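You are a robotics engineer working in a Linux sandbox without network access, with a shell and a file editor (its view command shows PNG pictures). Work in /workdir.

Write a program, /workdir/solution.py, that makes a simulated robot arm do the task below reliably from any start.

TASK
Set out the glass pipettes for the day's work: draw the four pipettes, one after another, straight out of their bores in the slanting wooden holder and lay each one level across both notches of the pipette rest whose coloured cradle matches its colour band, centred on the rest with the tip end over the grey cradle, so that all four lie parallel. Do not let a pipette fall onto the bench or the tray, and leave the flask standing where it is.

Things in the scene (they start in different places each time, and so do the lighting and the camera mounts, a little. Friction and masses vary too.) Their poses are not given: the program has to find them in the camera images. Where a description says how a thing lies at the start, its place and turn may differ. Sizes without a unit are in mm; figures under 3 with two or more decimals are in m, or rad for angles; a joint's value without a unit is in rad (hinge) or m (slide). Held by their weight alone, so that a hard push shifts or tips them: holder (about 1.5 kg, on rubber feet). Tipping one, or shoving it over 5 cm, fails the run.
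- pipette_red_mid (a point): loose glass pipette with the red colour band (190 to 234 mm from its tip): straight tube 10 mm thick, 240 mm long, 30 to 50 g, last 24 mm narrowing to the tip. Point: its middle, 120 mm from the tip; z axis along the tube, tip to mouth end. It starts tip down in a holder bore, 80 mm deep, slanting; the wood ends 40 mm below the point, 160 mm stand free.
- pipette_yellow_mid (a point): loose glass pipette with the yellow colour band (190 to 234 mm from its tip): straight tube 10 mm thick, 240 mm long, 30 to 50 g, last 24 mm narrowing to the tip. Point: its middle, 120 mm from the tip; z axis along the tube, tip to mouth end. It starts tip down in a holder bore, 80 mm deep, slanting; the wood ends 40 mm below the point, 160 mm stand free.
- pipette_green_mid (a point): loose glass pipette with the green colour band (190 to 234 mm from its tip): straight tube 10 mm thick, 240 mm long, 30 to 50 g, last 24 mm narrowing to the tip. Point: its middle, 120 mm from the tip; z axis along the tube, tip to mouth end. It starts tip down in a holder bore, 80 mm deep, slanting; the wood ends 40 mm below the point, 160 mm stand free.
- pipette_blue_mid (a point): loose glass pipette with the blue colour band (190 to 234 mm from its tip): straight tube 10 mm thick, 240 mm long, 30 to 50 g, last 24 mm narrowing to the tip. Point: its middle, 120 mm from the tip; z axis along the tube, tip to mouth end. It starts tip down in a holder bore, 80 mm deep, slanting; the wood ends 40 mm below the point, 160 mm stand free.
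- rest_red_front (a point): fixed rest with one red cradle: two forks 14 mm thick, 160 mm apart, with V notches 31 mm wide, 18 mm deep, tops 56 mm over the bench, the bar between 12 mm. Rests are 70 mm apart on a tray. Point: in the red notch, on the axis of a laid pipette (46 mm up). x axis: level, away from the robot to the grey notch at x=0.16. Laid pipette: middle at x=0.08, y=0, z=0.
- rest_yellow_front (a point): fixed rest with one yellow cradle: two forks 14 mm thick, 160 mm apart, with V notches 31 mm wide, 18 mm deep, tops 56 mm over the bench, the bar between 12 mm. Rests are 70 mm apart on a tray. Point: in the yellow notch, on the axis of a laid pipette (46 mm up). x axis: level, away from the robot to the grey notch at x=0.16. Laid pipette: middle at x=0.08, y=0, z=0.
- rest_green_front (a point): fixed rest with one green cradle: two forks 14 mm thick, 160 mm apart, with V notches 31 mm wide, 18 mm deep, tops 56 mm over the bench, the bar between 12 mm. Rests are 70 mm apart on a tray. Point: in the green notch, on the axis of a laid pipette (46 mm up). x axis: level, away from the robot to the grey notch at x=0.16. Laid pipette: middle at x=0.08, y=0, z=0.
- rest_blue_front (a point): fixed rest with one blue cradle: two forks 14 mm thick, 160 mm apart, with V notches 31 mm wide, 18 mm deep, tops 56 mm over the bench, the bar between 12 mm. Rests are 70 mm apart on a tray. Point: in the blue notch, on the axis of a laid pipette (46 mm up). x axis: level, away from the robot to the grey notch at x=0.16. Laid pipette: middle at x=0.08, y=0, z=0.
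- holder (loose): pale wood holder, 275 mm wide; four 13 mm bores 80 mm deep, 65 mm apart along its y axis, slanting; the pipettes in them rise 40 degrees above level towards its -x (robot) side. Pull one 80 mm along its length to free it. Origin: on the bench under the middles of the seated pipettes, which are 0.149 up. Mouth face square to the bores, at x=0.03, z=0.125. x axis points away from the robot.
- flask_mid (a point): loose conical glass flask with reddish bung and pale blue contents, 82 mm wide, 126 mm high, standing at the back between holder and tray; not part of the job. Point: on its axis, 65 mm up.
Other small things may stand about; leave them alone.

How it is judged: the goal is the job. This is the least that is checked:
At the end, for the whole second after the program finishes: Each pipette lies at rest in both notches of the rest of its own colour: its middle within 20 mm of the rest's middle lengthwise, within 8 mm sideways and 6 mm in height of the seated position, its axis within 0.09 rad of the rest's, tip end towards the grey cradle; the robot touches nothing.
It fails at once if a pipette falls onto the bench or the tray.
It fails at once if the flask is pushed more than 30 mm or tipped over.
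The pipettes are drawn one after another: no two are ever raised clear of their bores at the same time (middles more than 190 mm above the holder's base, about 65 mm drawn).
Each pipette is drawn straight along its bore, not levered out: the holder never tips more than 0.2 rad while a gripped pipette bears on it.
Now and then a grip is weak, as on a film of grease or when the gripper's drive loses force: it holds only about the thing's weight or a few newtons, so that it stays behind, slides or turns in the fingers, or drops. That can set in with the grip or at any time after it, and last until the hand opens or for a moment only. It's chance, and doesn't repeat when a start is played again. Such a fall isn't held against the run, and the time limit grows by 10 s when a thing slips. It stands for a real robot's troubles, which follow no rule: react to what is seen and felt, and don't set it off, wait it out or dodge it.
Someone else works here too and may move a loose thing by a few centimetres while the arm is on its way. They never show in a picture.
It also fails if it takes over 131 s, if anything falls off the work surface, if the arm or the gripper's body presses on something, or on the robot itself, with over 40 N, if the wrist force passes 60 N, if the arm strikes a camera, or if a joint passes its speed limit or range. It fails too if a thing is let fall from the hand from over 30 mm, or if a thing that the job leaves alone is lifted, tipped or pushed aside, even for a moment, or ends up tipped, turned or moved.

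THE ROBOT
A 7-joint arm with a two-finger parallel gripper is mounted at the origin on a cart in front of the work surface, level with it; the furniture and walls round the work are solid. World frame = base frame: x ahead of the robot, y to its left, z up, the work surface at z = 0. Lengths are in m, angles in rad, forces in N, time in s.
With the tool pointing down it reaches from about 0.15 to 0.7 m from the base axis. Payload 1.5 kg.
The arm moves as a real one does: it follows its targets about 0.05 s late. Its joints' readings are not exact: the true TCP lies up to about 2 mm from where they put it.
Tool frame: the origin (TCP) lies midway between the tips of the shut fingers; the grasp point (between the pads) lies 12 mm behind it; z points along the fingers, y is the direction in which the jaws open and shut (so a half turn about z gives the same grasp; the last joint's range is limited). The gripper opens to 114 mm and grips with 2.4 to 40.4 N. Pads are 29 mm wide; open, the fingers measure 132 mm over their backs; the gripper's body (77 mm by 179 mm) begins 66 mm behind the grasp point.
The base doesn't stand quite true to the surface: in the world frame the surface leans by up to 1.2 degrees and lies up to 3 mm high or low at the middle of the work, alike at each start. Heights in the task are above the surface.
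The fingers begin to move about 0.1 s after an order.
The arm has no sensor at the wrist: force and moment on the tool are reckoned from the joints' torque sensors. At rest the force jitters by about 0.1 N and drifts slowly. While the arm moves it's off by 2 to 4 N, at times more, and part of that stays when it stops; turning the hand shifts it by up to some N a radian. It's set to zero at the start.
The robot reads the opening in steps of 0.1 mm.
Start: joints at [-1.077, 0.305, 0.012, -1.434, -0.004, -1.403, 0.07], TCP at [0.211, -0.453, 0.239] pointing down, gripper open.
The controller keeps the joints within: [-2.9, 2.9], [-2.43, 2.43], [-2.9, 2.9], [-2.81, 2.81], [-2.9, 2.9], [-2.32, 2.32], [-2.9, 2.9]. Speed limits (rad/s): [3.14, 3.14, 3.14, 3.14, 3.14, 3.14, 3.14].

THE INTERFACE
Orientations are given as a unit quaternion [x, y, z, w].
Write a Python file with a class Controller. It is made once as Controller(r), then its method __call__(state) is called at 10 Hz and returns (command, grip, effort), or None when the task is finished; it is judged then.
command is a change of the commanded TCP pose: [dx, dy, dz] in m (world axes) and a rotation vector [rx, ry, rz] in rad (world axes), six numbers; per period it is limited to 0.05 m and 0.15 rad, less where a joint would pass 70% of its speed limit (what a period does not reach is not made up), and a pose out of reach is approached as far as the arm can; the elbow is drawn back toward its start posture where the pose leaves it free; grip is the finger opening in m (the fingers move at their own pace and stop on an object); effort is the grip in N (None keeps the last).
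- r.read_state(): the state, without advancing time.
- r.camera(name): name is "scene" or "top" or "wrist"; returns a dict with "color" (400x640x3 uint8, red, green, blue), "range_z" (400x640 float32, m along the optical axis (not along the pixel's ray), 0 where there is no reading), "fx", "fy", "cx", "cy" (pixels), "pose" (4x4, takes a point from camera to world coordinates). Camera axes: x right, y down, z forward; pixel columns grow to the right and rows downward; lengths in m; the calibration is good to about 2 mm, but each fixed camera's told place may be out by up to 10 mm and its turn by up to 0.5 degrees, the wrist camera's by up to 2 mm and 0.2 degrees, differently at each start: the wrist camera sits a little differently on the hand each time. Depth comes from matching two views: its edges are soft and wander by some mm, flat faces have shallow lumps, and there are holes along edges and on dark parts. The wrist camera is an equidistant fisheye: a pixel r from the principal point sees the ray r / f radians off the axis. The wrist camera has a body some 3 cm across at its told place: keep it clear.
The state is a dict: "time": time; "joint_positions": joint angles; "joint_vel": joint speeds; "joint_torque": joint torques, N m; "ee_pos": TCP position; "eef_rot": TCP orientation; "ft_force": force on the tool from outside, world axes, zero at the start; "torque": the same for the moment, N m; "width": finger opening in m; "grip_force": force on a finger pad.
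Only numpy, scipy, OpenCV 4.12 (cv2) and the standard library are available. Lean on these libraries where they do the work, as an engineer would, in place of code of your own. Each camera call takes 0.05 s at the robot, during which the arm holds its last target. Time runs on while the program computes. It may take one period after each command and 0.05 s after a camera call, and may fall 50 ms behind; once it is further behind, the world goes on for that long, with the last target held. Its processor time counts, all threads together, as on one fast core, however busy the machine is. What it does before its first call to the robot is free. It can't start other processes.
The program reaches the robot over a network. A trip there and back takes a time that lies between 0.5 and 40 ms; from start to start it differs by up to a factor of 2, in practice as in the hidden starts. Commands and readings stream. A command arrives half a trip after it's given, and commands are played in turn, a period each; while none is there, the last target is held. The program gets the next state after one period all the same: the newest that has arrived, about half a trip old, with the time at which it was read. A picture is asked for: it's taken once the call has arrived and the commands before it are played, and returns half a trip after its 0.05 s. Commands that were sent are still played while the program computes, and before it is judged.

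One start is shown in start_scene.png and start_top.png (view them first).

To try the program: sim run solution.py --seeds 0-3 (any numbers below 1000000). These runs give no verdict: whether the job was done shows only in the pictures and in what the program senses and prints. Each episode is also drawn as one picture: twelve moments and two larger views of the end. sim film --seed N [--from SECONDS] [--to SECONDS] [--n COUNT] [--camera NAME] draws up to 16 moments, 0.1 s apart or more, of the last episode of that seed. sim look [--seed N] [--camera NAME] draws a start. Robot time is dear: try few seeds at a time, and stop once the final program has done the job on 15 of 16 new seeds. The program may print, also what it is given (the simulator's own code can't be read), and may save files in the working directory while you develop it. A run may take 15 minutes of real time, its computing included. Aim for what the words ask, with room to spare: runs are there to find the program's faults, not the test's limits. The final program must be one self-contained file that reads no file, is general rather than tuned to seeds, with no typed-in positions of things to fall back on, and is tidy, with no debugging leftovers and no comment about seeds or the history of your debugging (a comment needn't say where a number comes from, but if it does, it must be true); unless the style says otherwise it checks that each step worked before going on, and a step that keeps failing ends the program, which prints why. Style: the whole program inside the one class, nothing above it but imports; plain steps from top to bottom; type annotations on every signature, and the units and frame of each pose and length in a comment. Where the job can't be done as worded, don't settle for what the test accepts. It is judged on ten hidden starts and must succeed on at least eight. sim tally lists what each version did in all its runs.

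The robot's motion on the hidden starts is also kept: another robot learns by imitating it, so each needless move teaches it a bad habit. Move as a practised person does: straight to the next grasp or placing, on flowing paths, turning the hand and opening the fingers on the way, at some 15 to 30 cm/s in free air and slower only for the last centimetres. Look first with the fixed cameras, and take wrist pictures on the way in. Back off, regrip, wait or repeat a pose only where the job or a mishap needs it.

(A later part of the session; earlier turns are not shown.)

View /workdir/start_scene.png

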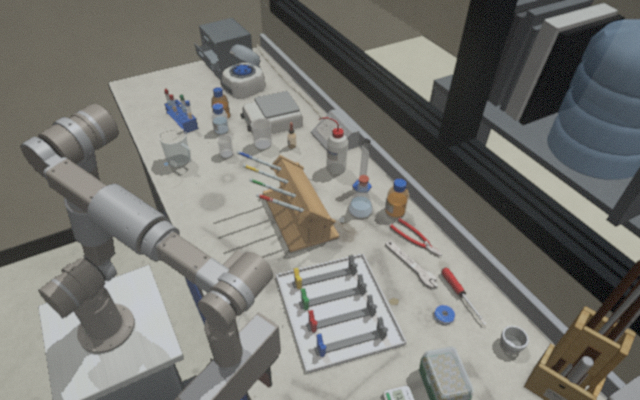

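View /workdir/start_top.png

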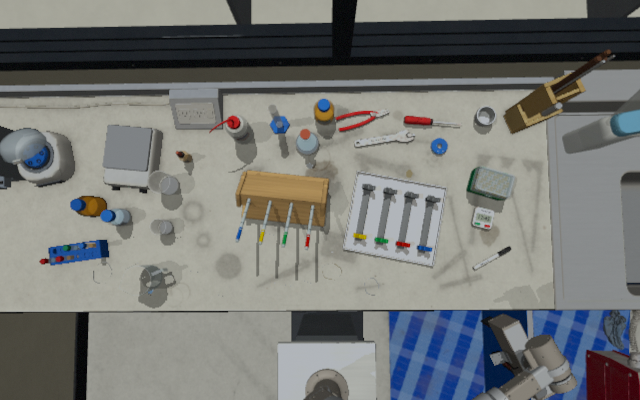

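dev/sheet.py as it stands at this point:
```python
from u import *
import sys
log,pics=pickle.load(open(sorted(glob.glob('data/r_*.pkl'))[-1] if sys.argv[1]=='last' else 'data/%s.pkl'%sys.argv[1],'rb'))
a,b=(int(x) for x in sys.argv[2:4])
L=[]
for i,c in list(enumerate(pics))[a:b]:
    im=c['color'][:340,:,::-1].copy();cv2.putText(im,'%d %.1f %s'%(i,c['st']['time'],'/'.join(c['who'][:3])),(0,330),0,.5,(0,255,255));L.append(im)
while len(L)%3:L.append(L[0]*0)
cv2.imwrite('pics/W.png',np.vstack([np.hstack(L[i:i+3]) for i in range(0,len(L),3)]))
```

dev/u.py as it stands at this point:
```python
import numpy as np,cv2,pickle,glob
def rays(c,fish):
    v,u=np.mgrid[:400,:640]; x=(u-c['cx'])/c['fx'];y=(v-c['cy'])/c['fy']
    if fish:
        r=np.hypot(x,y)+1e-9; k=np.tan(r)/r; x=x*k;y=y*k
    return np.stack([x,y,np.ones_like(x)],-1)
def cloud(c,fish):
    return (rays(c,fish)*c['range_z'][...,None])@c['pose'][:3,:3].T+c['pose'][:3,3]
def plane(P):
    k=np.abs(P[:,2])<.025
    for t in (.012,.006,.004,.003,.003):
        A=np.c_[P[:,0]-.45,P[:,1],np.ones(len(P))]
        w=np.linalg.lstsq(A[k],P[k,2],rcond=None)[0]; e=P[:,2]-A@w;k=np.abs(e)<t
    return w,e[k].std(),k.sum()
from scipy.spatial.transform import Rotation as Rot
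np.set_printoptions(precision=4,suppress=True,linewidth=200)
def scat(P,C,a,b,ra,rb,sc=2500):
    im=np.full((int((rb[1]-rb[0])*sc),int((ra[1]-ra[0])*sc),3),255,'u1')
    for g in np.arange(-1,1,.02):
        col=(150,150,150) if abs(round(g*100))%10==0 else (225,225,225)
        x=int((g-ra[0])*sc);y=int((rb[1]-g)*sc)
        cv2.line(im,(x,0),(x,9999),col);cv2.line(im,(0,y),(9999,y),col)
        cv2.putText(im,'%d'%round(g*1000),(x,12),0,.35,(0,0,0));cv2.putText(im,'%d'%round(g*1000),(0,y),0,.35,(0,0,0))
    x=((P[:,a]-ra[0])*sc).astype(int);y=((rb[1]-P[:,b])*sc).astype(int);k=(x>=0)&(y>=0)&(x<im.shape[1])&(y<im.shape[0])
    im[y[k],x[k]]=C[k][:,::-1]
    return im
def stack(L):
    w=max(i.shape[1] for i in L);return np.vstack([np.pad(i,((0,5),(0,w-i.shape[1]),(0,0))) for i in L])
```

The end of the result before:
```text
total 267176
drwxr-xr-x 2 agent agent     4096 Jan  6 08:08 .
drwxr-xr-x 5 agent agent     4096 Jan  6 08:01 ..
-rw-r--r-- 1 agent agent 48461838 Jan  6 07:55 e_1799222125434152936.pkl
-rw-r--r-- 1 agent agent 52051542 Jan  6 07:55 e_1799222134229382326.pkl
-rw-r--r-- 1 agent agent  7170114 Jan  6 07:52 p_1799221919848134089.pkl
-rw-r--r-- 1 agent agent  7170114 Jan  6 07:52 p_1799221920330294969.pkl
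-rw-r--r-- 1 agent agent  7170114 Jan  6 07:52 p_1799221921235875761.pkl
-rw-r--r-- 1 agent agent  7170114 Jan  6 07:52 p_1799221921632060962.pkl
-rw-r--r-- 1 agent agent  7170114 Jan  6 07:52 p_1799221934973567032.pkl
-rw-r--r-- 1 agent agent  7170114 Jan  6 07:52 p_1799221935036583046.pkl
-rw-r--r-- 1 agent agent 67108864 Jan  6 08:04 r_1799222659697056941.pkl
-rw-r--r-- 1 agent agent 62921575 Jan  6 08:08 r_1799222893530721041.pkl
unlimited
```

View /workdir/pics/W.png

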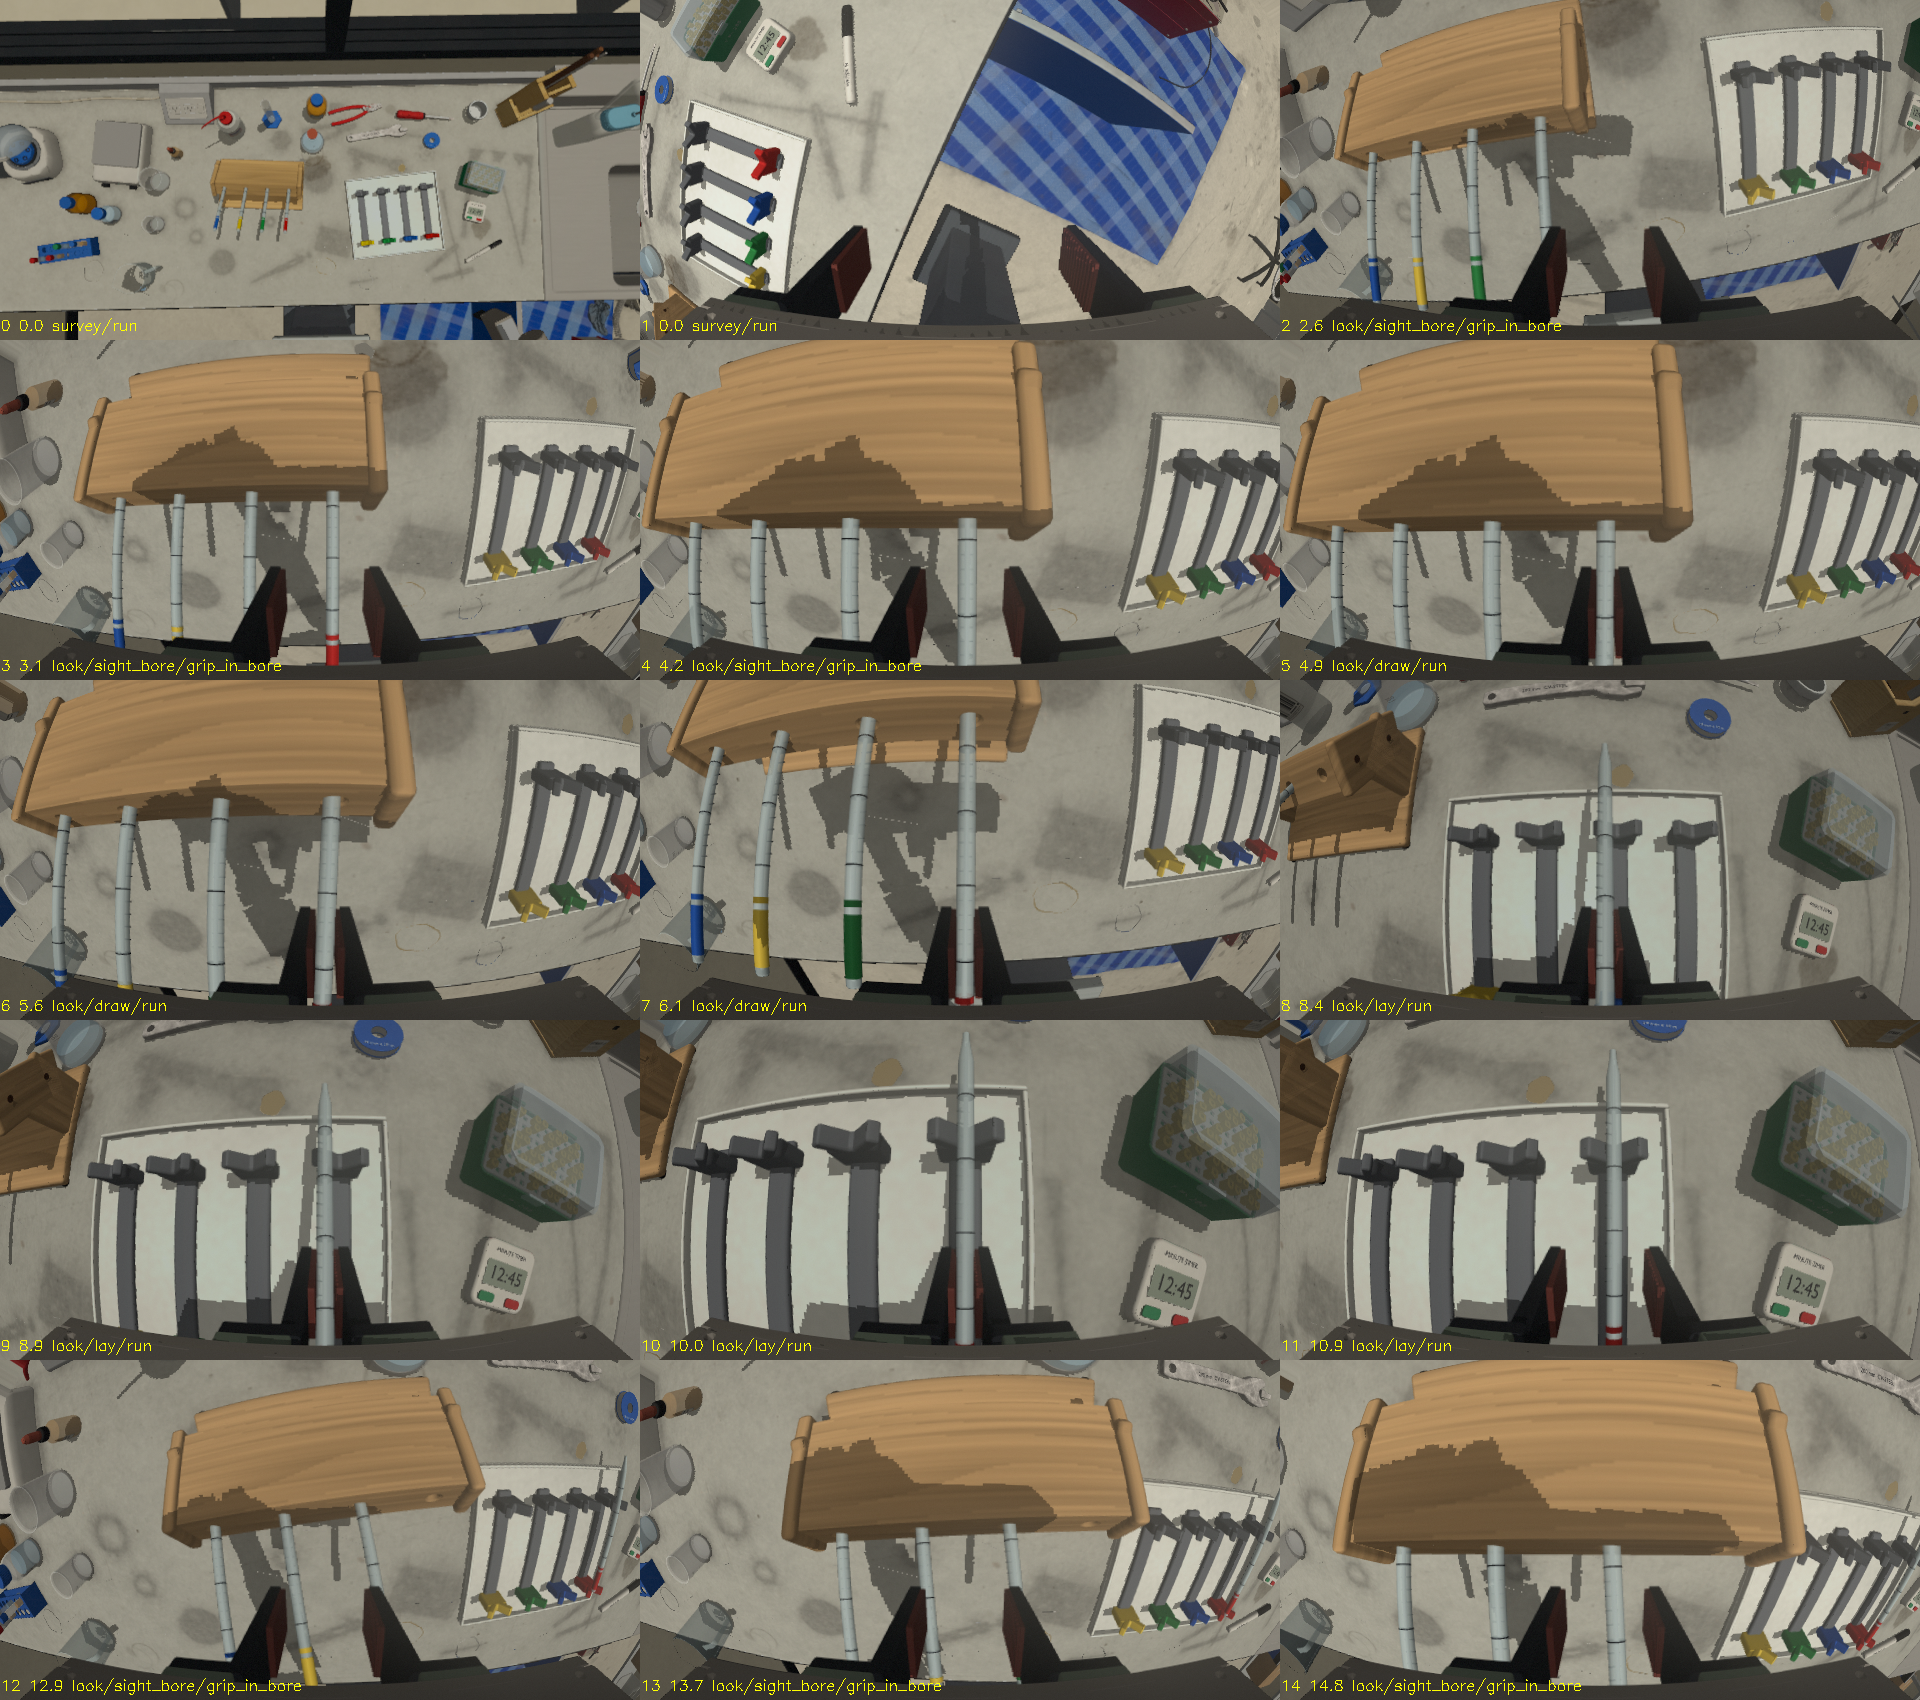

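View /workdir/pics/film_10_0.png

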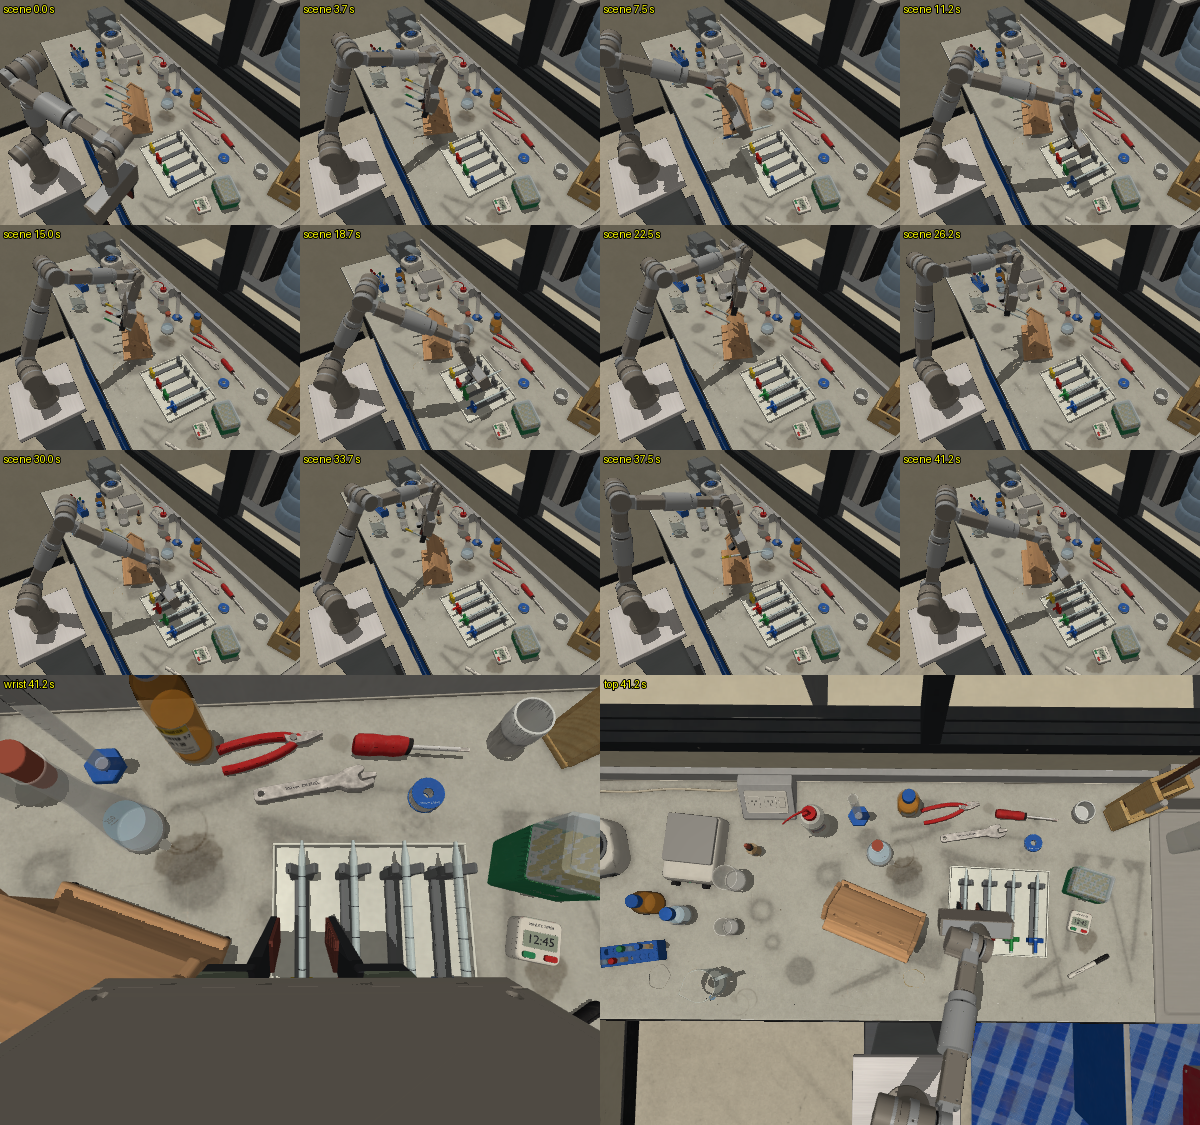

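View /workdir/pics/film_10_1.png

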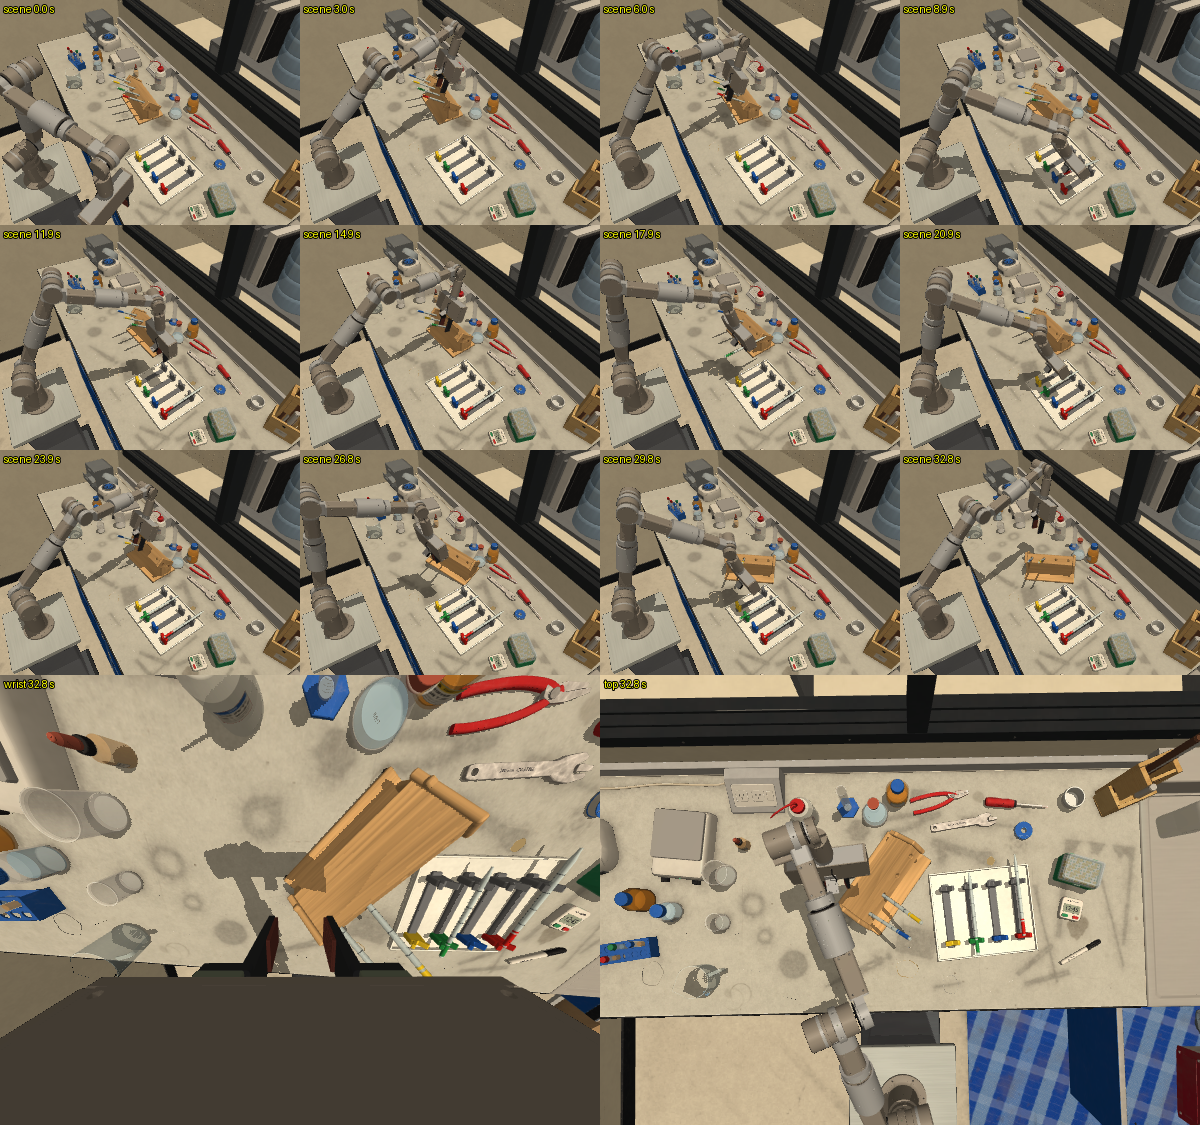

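```bash
cd /workdir; rm data/r_1799222659697056941.pkl; python3 dev/sheet.py last 15 33; cat > dev/lg.py <<'E'
from u import *
import sys
log,pics=pickle.load(open(sorted(glob.glob('data/r_*.pkl'))[-1] if sys.argv[1]=='last' else 'data/%s.pkl'%sys.argv[1],'rb'))
for s in log:
    if any(float(a)<=s['time']<=float(b) for a,b in zip(sys.argv[2::2],sys.argv[3::2])): print('%.2f'%s['time'],s['ee_pos'],s['ft_force'].round(1),s['torque'].round(2),'w %.4f g %.1f cpu %.3f'%(s['width'],s['grip_force'],s['cpu']),s['joint_positions'].round(2))
E
python3 dev/lg.py last 4 10.5 24 28
```

View /workdir/pics/W.png

```text
4.01 [0.5814 0.0938 0.1357] [ 1.2  3.4 -1.2] [ 0.2  -0.25  0.25] w 0.0450 g 0.0 cpu 0.000 [ 0.03  0.81  0.33 -0.94 -0.13 -1.76  0.35]
4.11 [0.5808 0.0946 0.1349] [ 2.6  4.6 -2.7] [ 0.31 -0.22  0.37] w 0.0450 g 0.0 cpu 0.000 [ 0.03  0.81  0.33 -0.94 -0.12 -1.75  0.35]
4.21 [0.5804 0.095  0.135 ] [ 2.4  3.1 -2.1] [ 0.23 -0.26  0.25] w 0.0450 g 0.0 cpu 0.125 [ 0.04  0.81  0.32 -0.94 -0.12 -1.75  0.35]
4.39 [0.58   0.0953 0.1351] [ 0.7  2.9 -2.3] [ 0.2  -0.17  0.27] w 0.0450 g 0.0 cpu 0.000 [ 0.04  0.81  0.31 -0.94 -0.11 -1.75  0.34]
4.49 [0.5818 0.0976 0.1365] [ 2.9  2.5 -1.4] [ 0.19 -0.32  0.2 ] w 0.0404 g 0.0 cpu 0.000 [ 0.05  0.81  0.31 -0.93 -0.11 -1.75  0.34]
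4.59 [0.582  0.0987 0.1366] [ 1.6  3.3 -1.3] [ 0.22 -0.24  0.25] w 0.0300 g 0.0 cpu 0.000 [ 0.05  0.81  0.3  -0.93 -0.11 -1.75  0.34]
4.69 [0.5821 0.0987 0.1357] [ 1.5  3.2 -0.7] [ 0.19 -0.26  0.28] w 0.0189 g 0.0 cpu 0.000 [ 0.06  0.81  0.29 -0.93 -0.11 -1.75  0.34]
4.79 [0.5819 0.0954 0.1352] [1.9 2.4 0.6] [ 0.12 -0.06  0.42] w 0.0095 g 19.7 cpu 0.000 [ 0.06  0.81  0.29 -0.93 -0.11 -1.76  0.33]
4.89 [0.582  0.0954 0.1351] [0.8 1.6 2.6] [ 0.01 -0.05  0.26] w 0.0095 g 19.8 cpu 0.043 [ 0.06  0.81  0.28 -0.92 -0.1  -1.76  0.34]
5.07 [0.5831 0.0955 0.1339] [ 1.8  3.  -1. ] [ 0.09 -0.3   0.34] w 0.0100 g 1.3 cpu 0.000 [ 0.06  0.81  0.28 -0.92 -0.1  -1.75  0.33]
5.17 [0.5821 0.0955 0.1332] [ 2.8  4.1 -0.1] [ 0.14 -0.47  0.37] w 0.0100 g 1.2 cpu 0.001 [ 0.06  0.81  0.27 -0.93 -0.09 -1.75  0.33]
5.27 [0.5778 0.0959 0.1348] [ 2.7  3.5 -2. ] [ 0.12 -0.33  0.37] w 0.0100 g 1.2 cpu 0.000 [ 0.06  0.8   0.27 -0.94 -0.09 -1.75  0.33]
5.37 [0.5722 0.0969 0.14  ] [ 2.3  3.5 -0.7] [ 0.11 -0.38  0.32] w 0.0102 g 1.2 cpu 0.000 [ 0.07  0.79  0.26 -0.96 -0.08 -1.75  0.33]
5.47 [0.5653 0.0978 0.1468] [ 2.8  2.8 -1.8] [ 0.11 -0.34  0.29] w 0.0104 g 1.2 cpu 0.000 [ 0.07  0.76  0.25 -0.98 -0.07 -1.75  0.33]
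5.57 [0.5572 0.0994 0.1544] [ 2.9  2.7 -1.2] [ 0.1  -0.35  0.28] w 0.0107 g 1.2 cpu 0.054 [ 0.07  0.74  0.24 -1.01 -0.06 -1.74  0.33]
5.74 [0.5502 0.0969 0.1605] [ 3.7  0.8 -1.9] [-0.06 -0.57  0.3 ] w 0.0095 g 19.9 cpu 0.000 [ 0.08  0.72  0.24 -1.03 -0.05 -1.74  0.32]
5.84 [0.5417 0.0983 0.1677] [ 1.5  2.7 -1.1] [ 0.02 -0.32  0.24] w 0.0095 g 19.8 cpu 0.000 [ 0.08  0.69  0.23 -1.05 -0.04 -1.74  0.33]
5.94 [0.5333 0.0988 0.1753] [ 2.4  1.8 -1.7] [-0.01 -0.34  0.22] w 0.0095 g 19.8 cpu 0.000 [ 0.08  0.67  0.22 -1.08 -0.03 -1.74  0.33]
6.04 [0.5248 0.0994 0.1826] [ 3.6  2.6 -1.8] [ 0.01 -0.4   0.3 ] w 0.0095 g 19.8 cpu 0.000 [ 0.09  0.64  0.22 -1.1  -0.02 -1.74  0.33]
6.14 [0.5158 0.1    0.1901] [ 1.7  2.7 -2.5] [ 0.05 -0.25  0.22] w 0.0095 g 19.8 cpu 0.065 [ 0.09  0.62  0.21 -1.12 -0.02 -1.74  0.33]
6.33 [0.5074 0.1023 0.1961] [ 4.   4.2 -3.7] [ 0.13 -0.56  0.24] w 0.0095 g 19.8 cpu 0.000 [ 0.1   0.59  0.21 -1.15 -0.01 -1.73  0.33]
6.42 [0.5002 0.1012 0.2012] [ 3.4  5.1 -2.3] [ 0.31 -0.33  0.38] w 0.0095 g 19.9 cpu 0.000 [ 0.1   0.56  0.2  -1.19  0.   -1.71  0.32]
6.53 [0.4953 0.0973 0.2045] [ 2.2  4.2 -2.3] [ 0.26 -0.03  0.31] w 0.0095 g 19.9 cpu 0.000 [ 0.1   0.52  0.18 -1.24  0.   -1.67  0.3 ]
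6.62 [0.493  0.0919 0.2048] [ 1.9  3.9 -1.1] [ 0.29 -0.    0.37] w 0.0095 g 20.0 cpu 0.000 [ 0.11  0.47  0.17 -1.3  -0.   -1.6   0.28]
6.72 [0.4933 0.0833 0.204 ] [ 2.   5.1 -1.8] [0.7  0.22 0.55] w 0.0096 g 20.1 cpu 0.000 [ 0.11  0.42  0.15 -1.37 -0.01 -1.51  0.25]
6.83 [0.4945 0.0742 0.2022] [-1.5  8.5 -0.2] [1.18 0.47 0.82] w 0.0104 g 20.9 cpu 0.000 [ 0.11  0.36  0.12 -1.45 -0.01 -1.4   0.22]
6.92 [0.497  0.0641 0.1999] [0.6 9.1 0.4] [1.42 0.58 1.09] w 0.0119 g 21.9 cpu 0.000 [ 0.11  0.3   0.1  -1.54 -0.02 -1.29  0.2 ]
7.03 [0.4992 0.0535 0.1971] [-1.8  9.3  0.6] [1.54 0.87 1.24] w 0.0142 g 23.4 cpu 0.000 [ 0.11  0.25  0.08 -1.62 -0.02 -1.17  0.18]
7.12 [0.5017 0.0431 0.1943] [-3.   9.3  0.9] [1.7  0.97 1.33] w 0.0166 g 24.9 cpu 0.001 [ 0.11  0.21  0.06 -1.7  -0.03 -1.06  0.15]
7.22 [0.5059 0.0303 0.1913] [-0.6 11.2 -1.5] [1.99 0.85 1.71] w 0.0185 g 26.5 cpu 0.000 [ 0.1   0.18  0.04 -1.76 -0.03 -0.96  0.11]
7.33 [0.5095 0.0129 0.1879] [-1.4 11.5 -0.6] [1.83 0.75 1.76] w 0.0192 g 25.0 cpu 0.000 [ 0.08  0.16  0.02 -1.8  -0.01 -0.89  0.06]
7.42 [ 0.5127 -0.008   0.1838] [-1.3 10.5  0.9] [1.38 0.98 1.47] w 0.0188 g 22.6 cpu 0.000 [ 0.04  0.16  0.   -1.82  0.01 -0.84 -0.01]
7.53 [ 0.517  -0.0325  0.1816] [ 0.  10.1  0.9] [1.58 0.27 1.61] w 0.0170 g 23.3 cpu 0.001 [-0.    0.17 -0.01 -1.82  0.04 -0.81 -0.09]
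7.62 [ 0.5176 -0.0539  0.1738] [ 1.  10.6 -1. ] [1.78 0.64 1.87] w 0.0180 g 26.7 cpu 0.000 [-0.05  0.19 -0.02 -1.82  0.08 -0.81 -0.19]
7.72 [ 0.5212 -0.0825  0.1687] [ 1.6  3.5 -0.4] [ 0.03  0.2  -0.02] w 0.0110 g 0.1 cpu 0.001 [-0.11  0.21 -0.03 -1.8   0.11 -0.8  -0.23]
7.83 [ 0.5241 -0.1205  0.1661] [-1.2  3.4  0.5] [-0.07  0.27  0.31] w 0.0095 g 20.0 cpu 0.000 [-0.18  0.24 -0.05 -1.78  0.13 -0.8  -0.32]
7.92 [ 0.5277 -0.1438  0.1608] [-0.7  2.8  0.4] [-0.09  0.27  0.27] w 0.0095 g 20.0 cpu 0.000 [-0.23  0.26 -0.04 -1.75  0.16 -0.8  -0.4 ]
8.03 [ 0.5323 -0.1643  0.1557] [0.3 5.  0.5] [0.08 0.16 0.33] w 0.0095 g 20.0 cpu 0.001 [-0.28  0.29 -0.04 -1.73  0.19 -0.81 -0.48]
8.12 [ 0.5352 -0.1902  0.1506] [1.5 4.4 0.1] [-0.03  0.23  0.4 ] w 0.0095 g 20.0 cpu 0.000 [-0.34  0.32 -0.03 -1.69  0.21 -0.82 -0.55]
8.22 [ 0.5379 -0.216   0.1455] [0.9 5.2 0.5] [-0.03  0.2   0.44] w 0.0095 g 20.0 cpu 0.000 [-0.4   0.36 -0.02 -1.66  0.23 -0.83 -0.61]
8.32 [ 0.5407 -0.2413  0.1404] [0.9 4.5 1. ] [-0.08  0.17  0.39] w 0.0095 g 20.0 cpu 0.000 [-0.45  0.39 -0.01 -1.62  0.24 -0.84 -0.67]
8.43 [ 0.5442 -0.2652  0.1353] [-0.8  3.  -0.1] [-0.01  0.23  0.23] w 0.0095 g 20.0 cpu 0.132 [-0.5   0.43 -0.   -1.58  0.26 -0.86 -0.72]
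8.61 [ 0.5467 -0.29    0.1298] [-1.6  6.9  0.9] [0.19 0.27 0.43] w 0.0095 g 20.0 cpu 0.000 [-0.54  0.46  0.01 -1.54  0.26 -0.87 -0.75]
8.71 [ 0.5546 -0.3034  0.1221] [1.2 4.6 1.2] [-0.04  0.13  0.4 ] w 0.0095 g 20.0 cpu 0.002 [-0.58  0.5   0.02 -1.51  0.27 -0.87 -0.79]
8.81 [ 0.5519 -0.3257  0.1115] [0.2 2.4 1.1] [-0.15  0.15  0.27] w 0.0095 g 20.0 cpu 0.000 [-0.61  0.53  0.03 -1.48  0.26 -0.87 -0.82]
8.91 [ 0.5528 -0.3392  0.0992] [0.  1.7 0.5] [-0.13  0.17  0.22] w 0.0095 g 20.0 cpu 0.063 [-0.63  0.56  0.04 -1.47  0.26 -0.85 -0.84]
9.09 [ 0.5592 -0.3419  0.0861] [0.9 2.5 2.3] [-0.12  0.1   0.26] w 0.0095 g 20.0 cpu 0.001 [-0.64  0.58  0.05 -1.47  0.27 -0.83 -0.85]
9.19 [ 0.5625 -0.3426  0.0743] [0.6 4.2 3.1] [-0.09 -0.18  0.29] w 0.0095 g 20.0 cpu 0.000 [-0.64  0.6   0.05 -1.48  0.27 -0.8  -0.85]
9.29 [ 0.5631 -0.3496  0.064 ] [2.2 4.8 3.9] [-0.27 -0.46  0.35] w 0.0095 g 20.0 cpu 0.001 [-0.65  0.62  0.06 -1.48  0.27 -0.77 -0.86]
9.39 [ 0.5599 -0.352   0.0542] [0.1 3.6 3.7] [-0.04 -0.3   0.3 ] w 0.0095 g 20.0 cpu 0.000 [-0.66  0.63  0.06 -1.49  0.27 -0.76 -0.87]
9.49 [ 0.5579 -0.3518  0.0458] [0.6 3.  3.6] [-0.12 -0.19  0.23] w 0.0095 g 20.0 cpu 0.001 [-0.66  0.64  0.07 -1.5   0.27 -0.75 -0.87]
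9.59 [ 0.5572 -0.352   0.041 ] [-0.1  4.   4.6] [-0.14 -0.23  0.32] w 0.0095 g 20.0 cpu 0.000 [-0.67  0.64  0.07 -1.5   0.27 -0.75 -0.88]
9.69 [ 0.5569 -0.3522  0.0376] [0.9 3.8 4.8] [-0.15 -0.23  0.29] w 0.0095 g 20.0 cpu 0.000 [-0.67  0.65  0.07 -1.5   0.27 -0.74 -0.88]
9.79 [ 0.5567 -0.3524  0.0355] [-2.4  2.2  4.3] [-0.13 -0.18  0.11] w 0.0095 g 20.0 cpu 0.000 [-0.67  0.65  0.07 -1.5   0.27 -0.73 -0.88]
9.89 [ 0.5568 -0.3528  0.0346] [-2.2  2.4  3.5] [-0.19 -0.03  0.18] w 0.0095 g 20.0 cpu 0.000 [-0.67  0.65  0.08 -1.51  0.26 -0.73 -0.88]
9.99 [ 0.5568 -0.3525  0.0344] [-2.6  1.4  2.8] [-0.25  0.06  0.02] w 0.0095 g 20.0 cpu 0.088 [-0.67  0.65  0.08 -1.51  0.26 -0.73 -0.88]
10.18 [ 0.5586 -0.3523  0.0345] [0.7 1.6 4. ] [-0.27 -0.05  0.1 ] w 0.0095 g 20.0 cpu 0.000 [-0.67  0.65  0.08 -1.51  0.26 -0.73 -0.88]
10.28 [ 0.5592 -0.3494  0.0336] [0.9 1.3 1.6] [-0.29  0.07  0.1 ] w 0.0141 g 0.9 cpu 0.000 [-0.67  0.65  0.08 -1.51  0.26 -0.73 -0.87]
10.38 [ 0.5597 -0.3449  0.0326] [0.6 2.4 0.8] [-0.08  0.18  0.22] w 0.0245 g 0.1 cpu 0.000 [-0.67  0.65  0.09 -1.51  0.26 -0.73 -0.87]
10.47 [ 0.5626 -0.3412  0.0328] [1.7 4.7 1. ] [-0.04  0.12  0.4 ] w 0.0357 g 0.0 cpu 0.000 [-0.67  0.65  0.09 -1.51  0.26 -0.73 -0.87]
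24.09 [0.5986 0.1322 0.1339] [ 1.5  3.7 -2.3] [ 0.27 -0.18  0.27] w 0.0300 g 0.0 cpu 0.000 [ 0.19  0.9   0.17 -0.76 -0.07 -1.83  0.2 ]
24.19 [0.5986 0.1321 0.1339] [ 1.8  4.4 -0.8] [ 0.29 -0.33  0.32] w 0.0189 g 0.0 cpu 0.000 [ 0.19  0.9   0.17 -0.76 -0.07 -1.83  0.2 ]
24.29 [0.5985 0.1324 0.1339] [ 1.9  5.6 -0.6] [ 0.49 -0.23  0.29] w 0.0095 g 19.8 cpu 0.000 [ 0.19  0.9   0.17 -0.76 -0.07 -1.83  0.2 ]
24.39 [0.5984 0.1328 0.134 ] [ 1.6  5.1 -1.6] [ 0.29 -0.21  0.37] w 0.0095 g 19.8 cpu 0.043 [ 0.19  0.9   0.17 -0.76 -0.07 -1.83  0.2 ]
24.57 [0.5984 0.1326 0.1339] [ 3.3  5.2 -1.5] [ 0.4  -0.35  0.36] w 0.0099 g 3.3 cpu 0.000 [ 0.19  0.9   0.17 -0.76 -0.07 -1.83  0.19]
24.68 [0.5963 0.1324 0.1347] [ 2.5  5.  -1. ] [ 0.33 -0.43  0.36] w 0.0098 g 3.2 cpu 0.000 [ 0.19  0.89  0.17 -0.77 -0.07 -1.83  0.19]
24.77 [0.5928 0.1319 0.1376] [ 2.3  3.9 -2.3] [ 0.34 -0.31  0.25] w 0.0098 g 3.2 cpu 0.000 [ 0.19  0.88  0.17 -0.79 -0.07 -1.82  0.19]
24.88 [0.5878 0.1313 0.1422] [ 3.6  3.8 -1. ] [ 0.33 -0.46  0.27] w 0.0098 g 3.2 cpu 0.002 [ 0.19  0.86  0.17 -0.81 -0.06 -1.82  0.19]
24.98 [0.5812 0.1305 0.148 ] [ 2.5  2.8 -1.8] [ 0.28 -0.34  0.2 ] w 0.0099 g 3.2 cpu 0.000 [ 0.19  0.84  0.16 -0.84 -0.06 -1.81  0.2 ]
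25.07 [0.5735 0.1296 0.155 ] [ 3.5  4.5 -1.4] [ 0.34 -0.39  0.33] w 0.0099 g 3.2 cpu 0.094 [ 0.19  0.81  0.16 -0.87 -0.05 -1.81  0.2 ]
25.26 [0.5661 0.1295 0.1608] [ 4.4  5.1 -3.3] [ 0.37 -0.48  0.34] w 0.0099 g 3.2 cpu 0.000 [ 0.19  0.79  0.15 -0.9  -0.05 -1.8   0.2 ]
25.36 [0.5578 0.1276 0.1675] [ 3.4  4.9 -3.3] [ 0.4  -0.28  0.35] w 0.0099 g 3.2 cpu 0.000 [ 0.19  0.77  0.15 -0.92 -0.04 -1.8   0.2 ]
25.46 [0.5495 0.1268 0.1752] [ 2.9  3.6 -2. ] [ 0.27 -0.33  0.29] w 0.0099 g 3.2 cpu 0.000 [ 0.2   0.74  0.14 -0.95 -0.03 -1.8   0.2 ]
25.56 [0.5409 0.1258 0.1826] [ 2.3  4.4 -2.2] [ 0.33 -0.27  0.34] w 0.0099 g 3.2 cpu 0.000 [ 0.2   0.71  0.14 -0.98 -0.03 -1.79  0.2 ]
25.66 [0.5319 0.1248 0.1902] [ 3.2  4.5 -1.1] [ 0.31 -0.4   0.35] w 0.0099 g 3.2 cpu 0.082 [ 0.2   0.69  0.13 -1.01 -0.02 -1.79  0.2 ]
25.83 [0.5236 0.1245 0.1963] [ 4.2  6.  -2.7] [ 0.43 -0.52  0.37] w 0.0099 g 3.2 cpu 0.000 [ 0.2   0.66  0.13 -1.04 -0.02 -1.78  0.2 ]
25.93 [0.5166 0.1208 0.2012] [ 5.1  4.8 -1.4] [ 0.42 -0.43  0.36] w 0.0094 g 20.0 cpu 0.000 [ 0.2   0.63  0.12 -1.08 -0.01 -1.76  0.19]
26.03 [0.5122 0.1139 0.2043] [ 2.5  6.2 -2.7] [ 0.92 -0.14  0.41] w 0.0096 g 20.2 cpu 0.001 [ 0.2   0.59  0.11 -1.13 -0.01 -1.72  0.16]
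26.13 [0.5115 0.1051 0.2051] [ 1.5 12.8 -3.2] [ 1.85 -0.32  0.42] w 0.0100 g 20.4 cpu 0.000 [ 0.18  0.54  0.1  -1.19 -0.   -1.65  0.13]
26.23 [0.5111 0.0888 0.2049] [ 1.2 10.2 -1.8] [1.61 0.21 0.46] w 0.0106 g 20.6 cpu 0.000 [ 0.17  0.49  0.08 -1.26 -0.   -1.58  0.1 ]
26.33 [0.5133 0.0671 0.2036] [ 0.7 10.8 -0.5] [1.63 0.36 0.69] w 0.0113 g 21.1 cpu 0.000 [ 0.14  0.44  0.06 -1.33 -0.   -1.49  0.05]
26.43 [0.5165 0.0448 0.2018] [ 0.6  8.9 -0.9] [1.51 0.31 0.69] w 0.0122 g 21.1 cpu 0.000 [ 0.12  0.4   0.04 -1.4   0.   -1.39  0.01]
26.53 [0.5173 0.0286 0.2002] [-1.  15.6  4. ] [2.74 0.64 0.75] w 0.0130 g 20.6 cpu 0.000 [ 0.09  0.36  0.02 -1.47  0.02 -1.31 -0.03]
26.63 [0.516  0.0186 0.1998] [-11.1  24.3  15.3] [4.14 2.07 1.29] w 0.0136 g 21.4 cpu 0.000 [ 0.07  0.31  0.01 -1.53  0.04 -1.23 -0.09]
26.73 [0.5192 0.0033 0.2019] [-16.2  25.5  25.3] [4.64 2.46 1.56] w 0.0139 g 21.0 cpu 0.000 [ 0.04  0.27 -0.   -1.58  0.07 -1.15 -0.14]
26.83 [ 0.5278 -0.0242  0.2029] [-11.5  20.7  23.9] [3.23 1.2  1.62] w 0.0141 g 21.4 cpu 0.000 [-0.    0.24 -0.02 -1.63  0.08 -1.05 -0.2 ]
26.93 [ 0.5334 -0.0604  0.1947] [ 1.6  2.9 -1. ] [-0.14  0.21  0.32] w 0.0056 g 0.0 cpu 0.000 [-0.05  0.24 -0.05 -1.68  0.09 -0.95 -0.26]
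27.03 [ 0.5304 -0.0979  0.1804] [ 0.5 -0.7  3.2] [-0.52  0.    0.22] w 0.0007 g 0.0 cpu 0.115 [-0.1   0.24 -0.07 -1.72  0.11 -0.88 -0.32]
27.21 [ 0.5357 -0.1112  0.1648] [2.8 3.4 3.3] [ 0.02 -0.08  0.28] w 0.0004 g 0.0 cpu 0.001 [-0.15  0.26 -0.07 -1.75  0.16 -0.8  -0.39]
27.31 [ 0.5359 -0.1209  0.1449] [0.3 3.8 1. ] [-0.07  0.17  0.36] w 0.0004 g 0.0 cpu 0.000 [-0.18  0.28 -0.06 -1.77  0.18 -0.76 -0.43]
27.41 [ 0.5343 -0.1366  0.1242] [-0.2  3.4  1.4] [-0.11  0.15  0.34] w 0.0004 g 0.0 cpu 0.000 [-0.2   0.32 -0.06 -1.79  0.2  -0.71 -0.47]
27.51 [ 0.5355 -0.14    0.105 ] [-0.3  3.2  1.3] [-0.12  0.17  0.32] w 0.0004 g 0.0 cpu 0.110 [-0.22  0.34 -0.05 -1.81  0.22 -0.67 -0.49]
27.69 [ 0.5393 -0.1409  0.089 ] [2.5 3.6 3.9] [-0.1  -0.09  0.36] w 0.0004 g 0.0 cpu 0.001 [-0.23  0.37 -0.04 -1.83  0.23 -0.62 -0.52]
27.79 [ 0.5374 -0.1407  0.0741] [0.4 5.1 1.5] [-0.03  0.12  0.43] w 0.0004 g 0.0 cpu 0.000 [-0.24  0.39 -0.03 -1.85  0.24 -0.59 -0.53]
27.89 [ 0.5375 -0.1412  0.0622] [ 1.9  4.6 -1.2] [0.02 0.34 0.42] w 0.0004 g 0.0 cpu 0.000 [-0.25  0.41 -0.03 -1.86  0.24 -0.56 -0.54]
27.99 [ 0.5376 -0.1413  0.052 ] [1.2 4.3 0.6] [-0.02  0.19  0.39] w 0.0004 g 0.0 cpu 0.000 [-0.25  0.42 -0.02 -1.87  0.25 -0.53 -0.55]
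```

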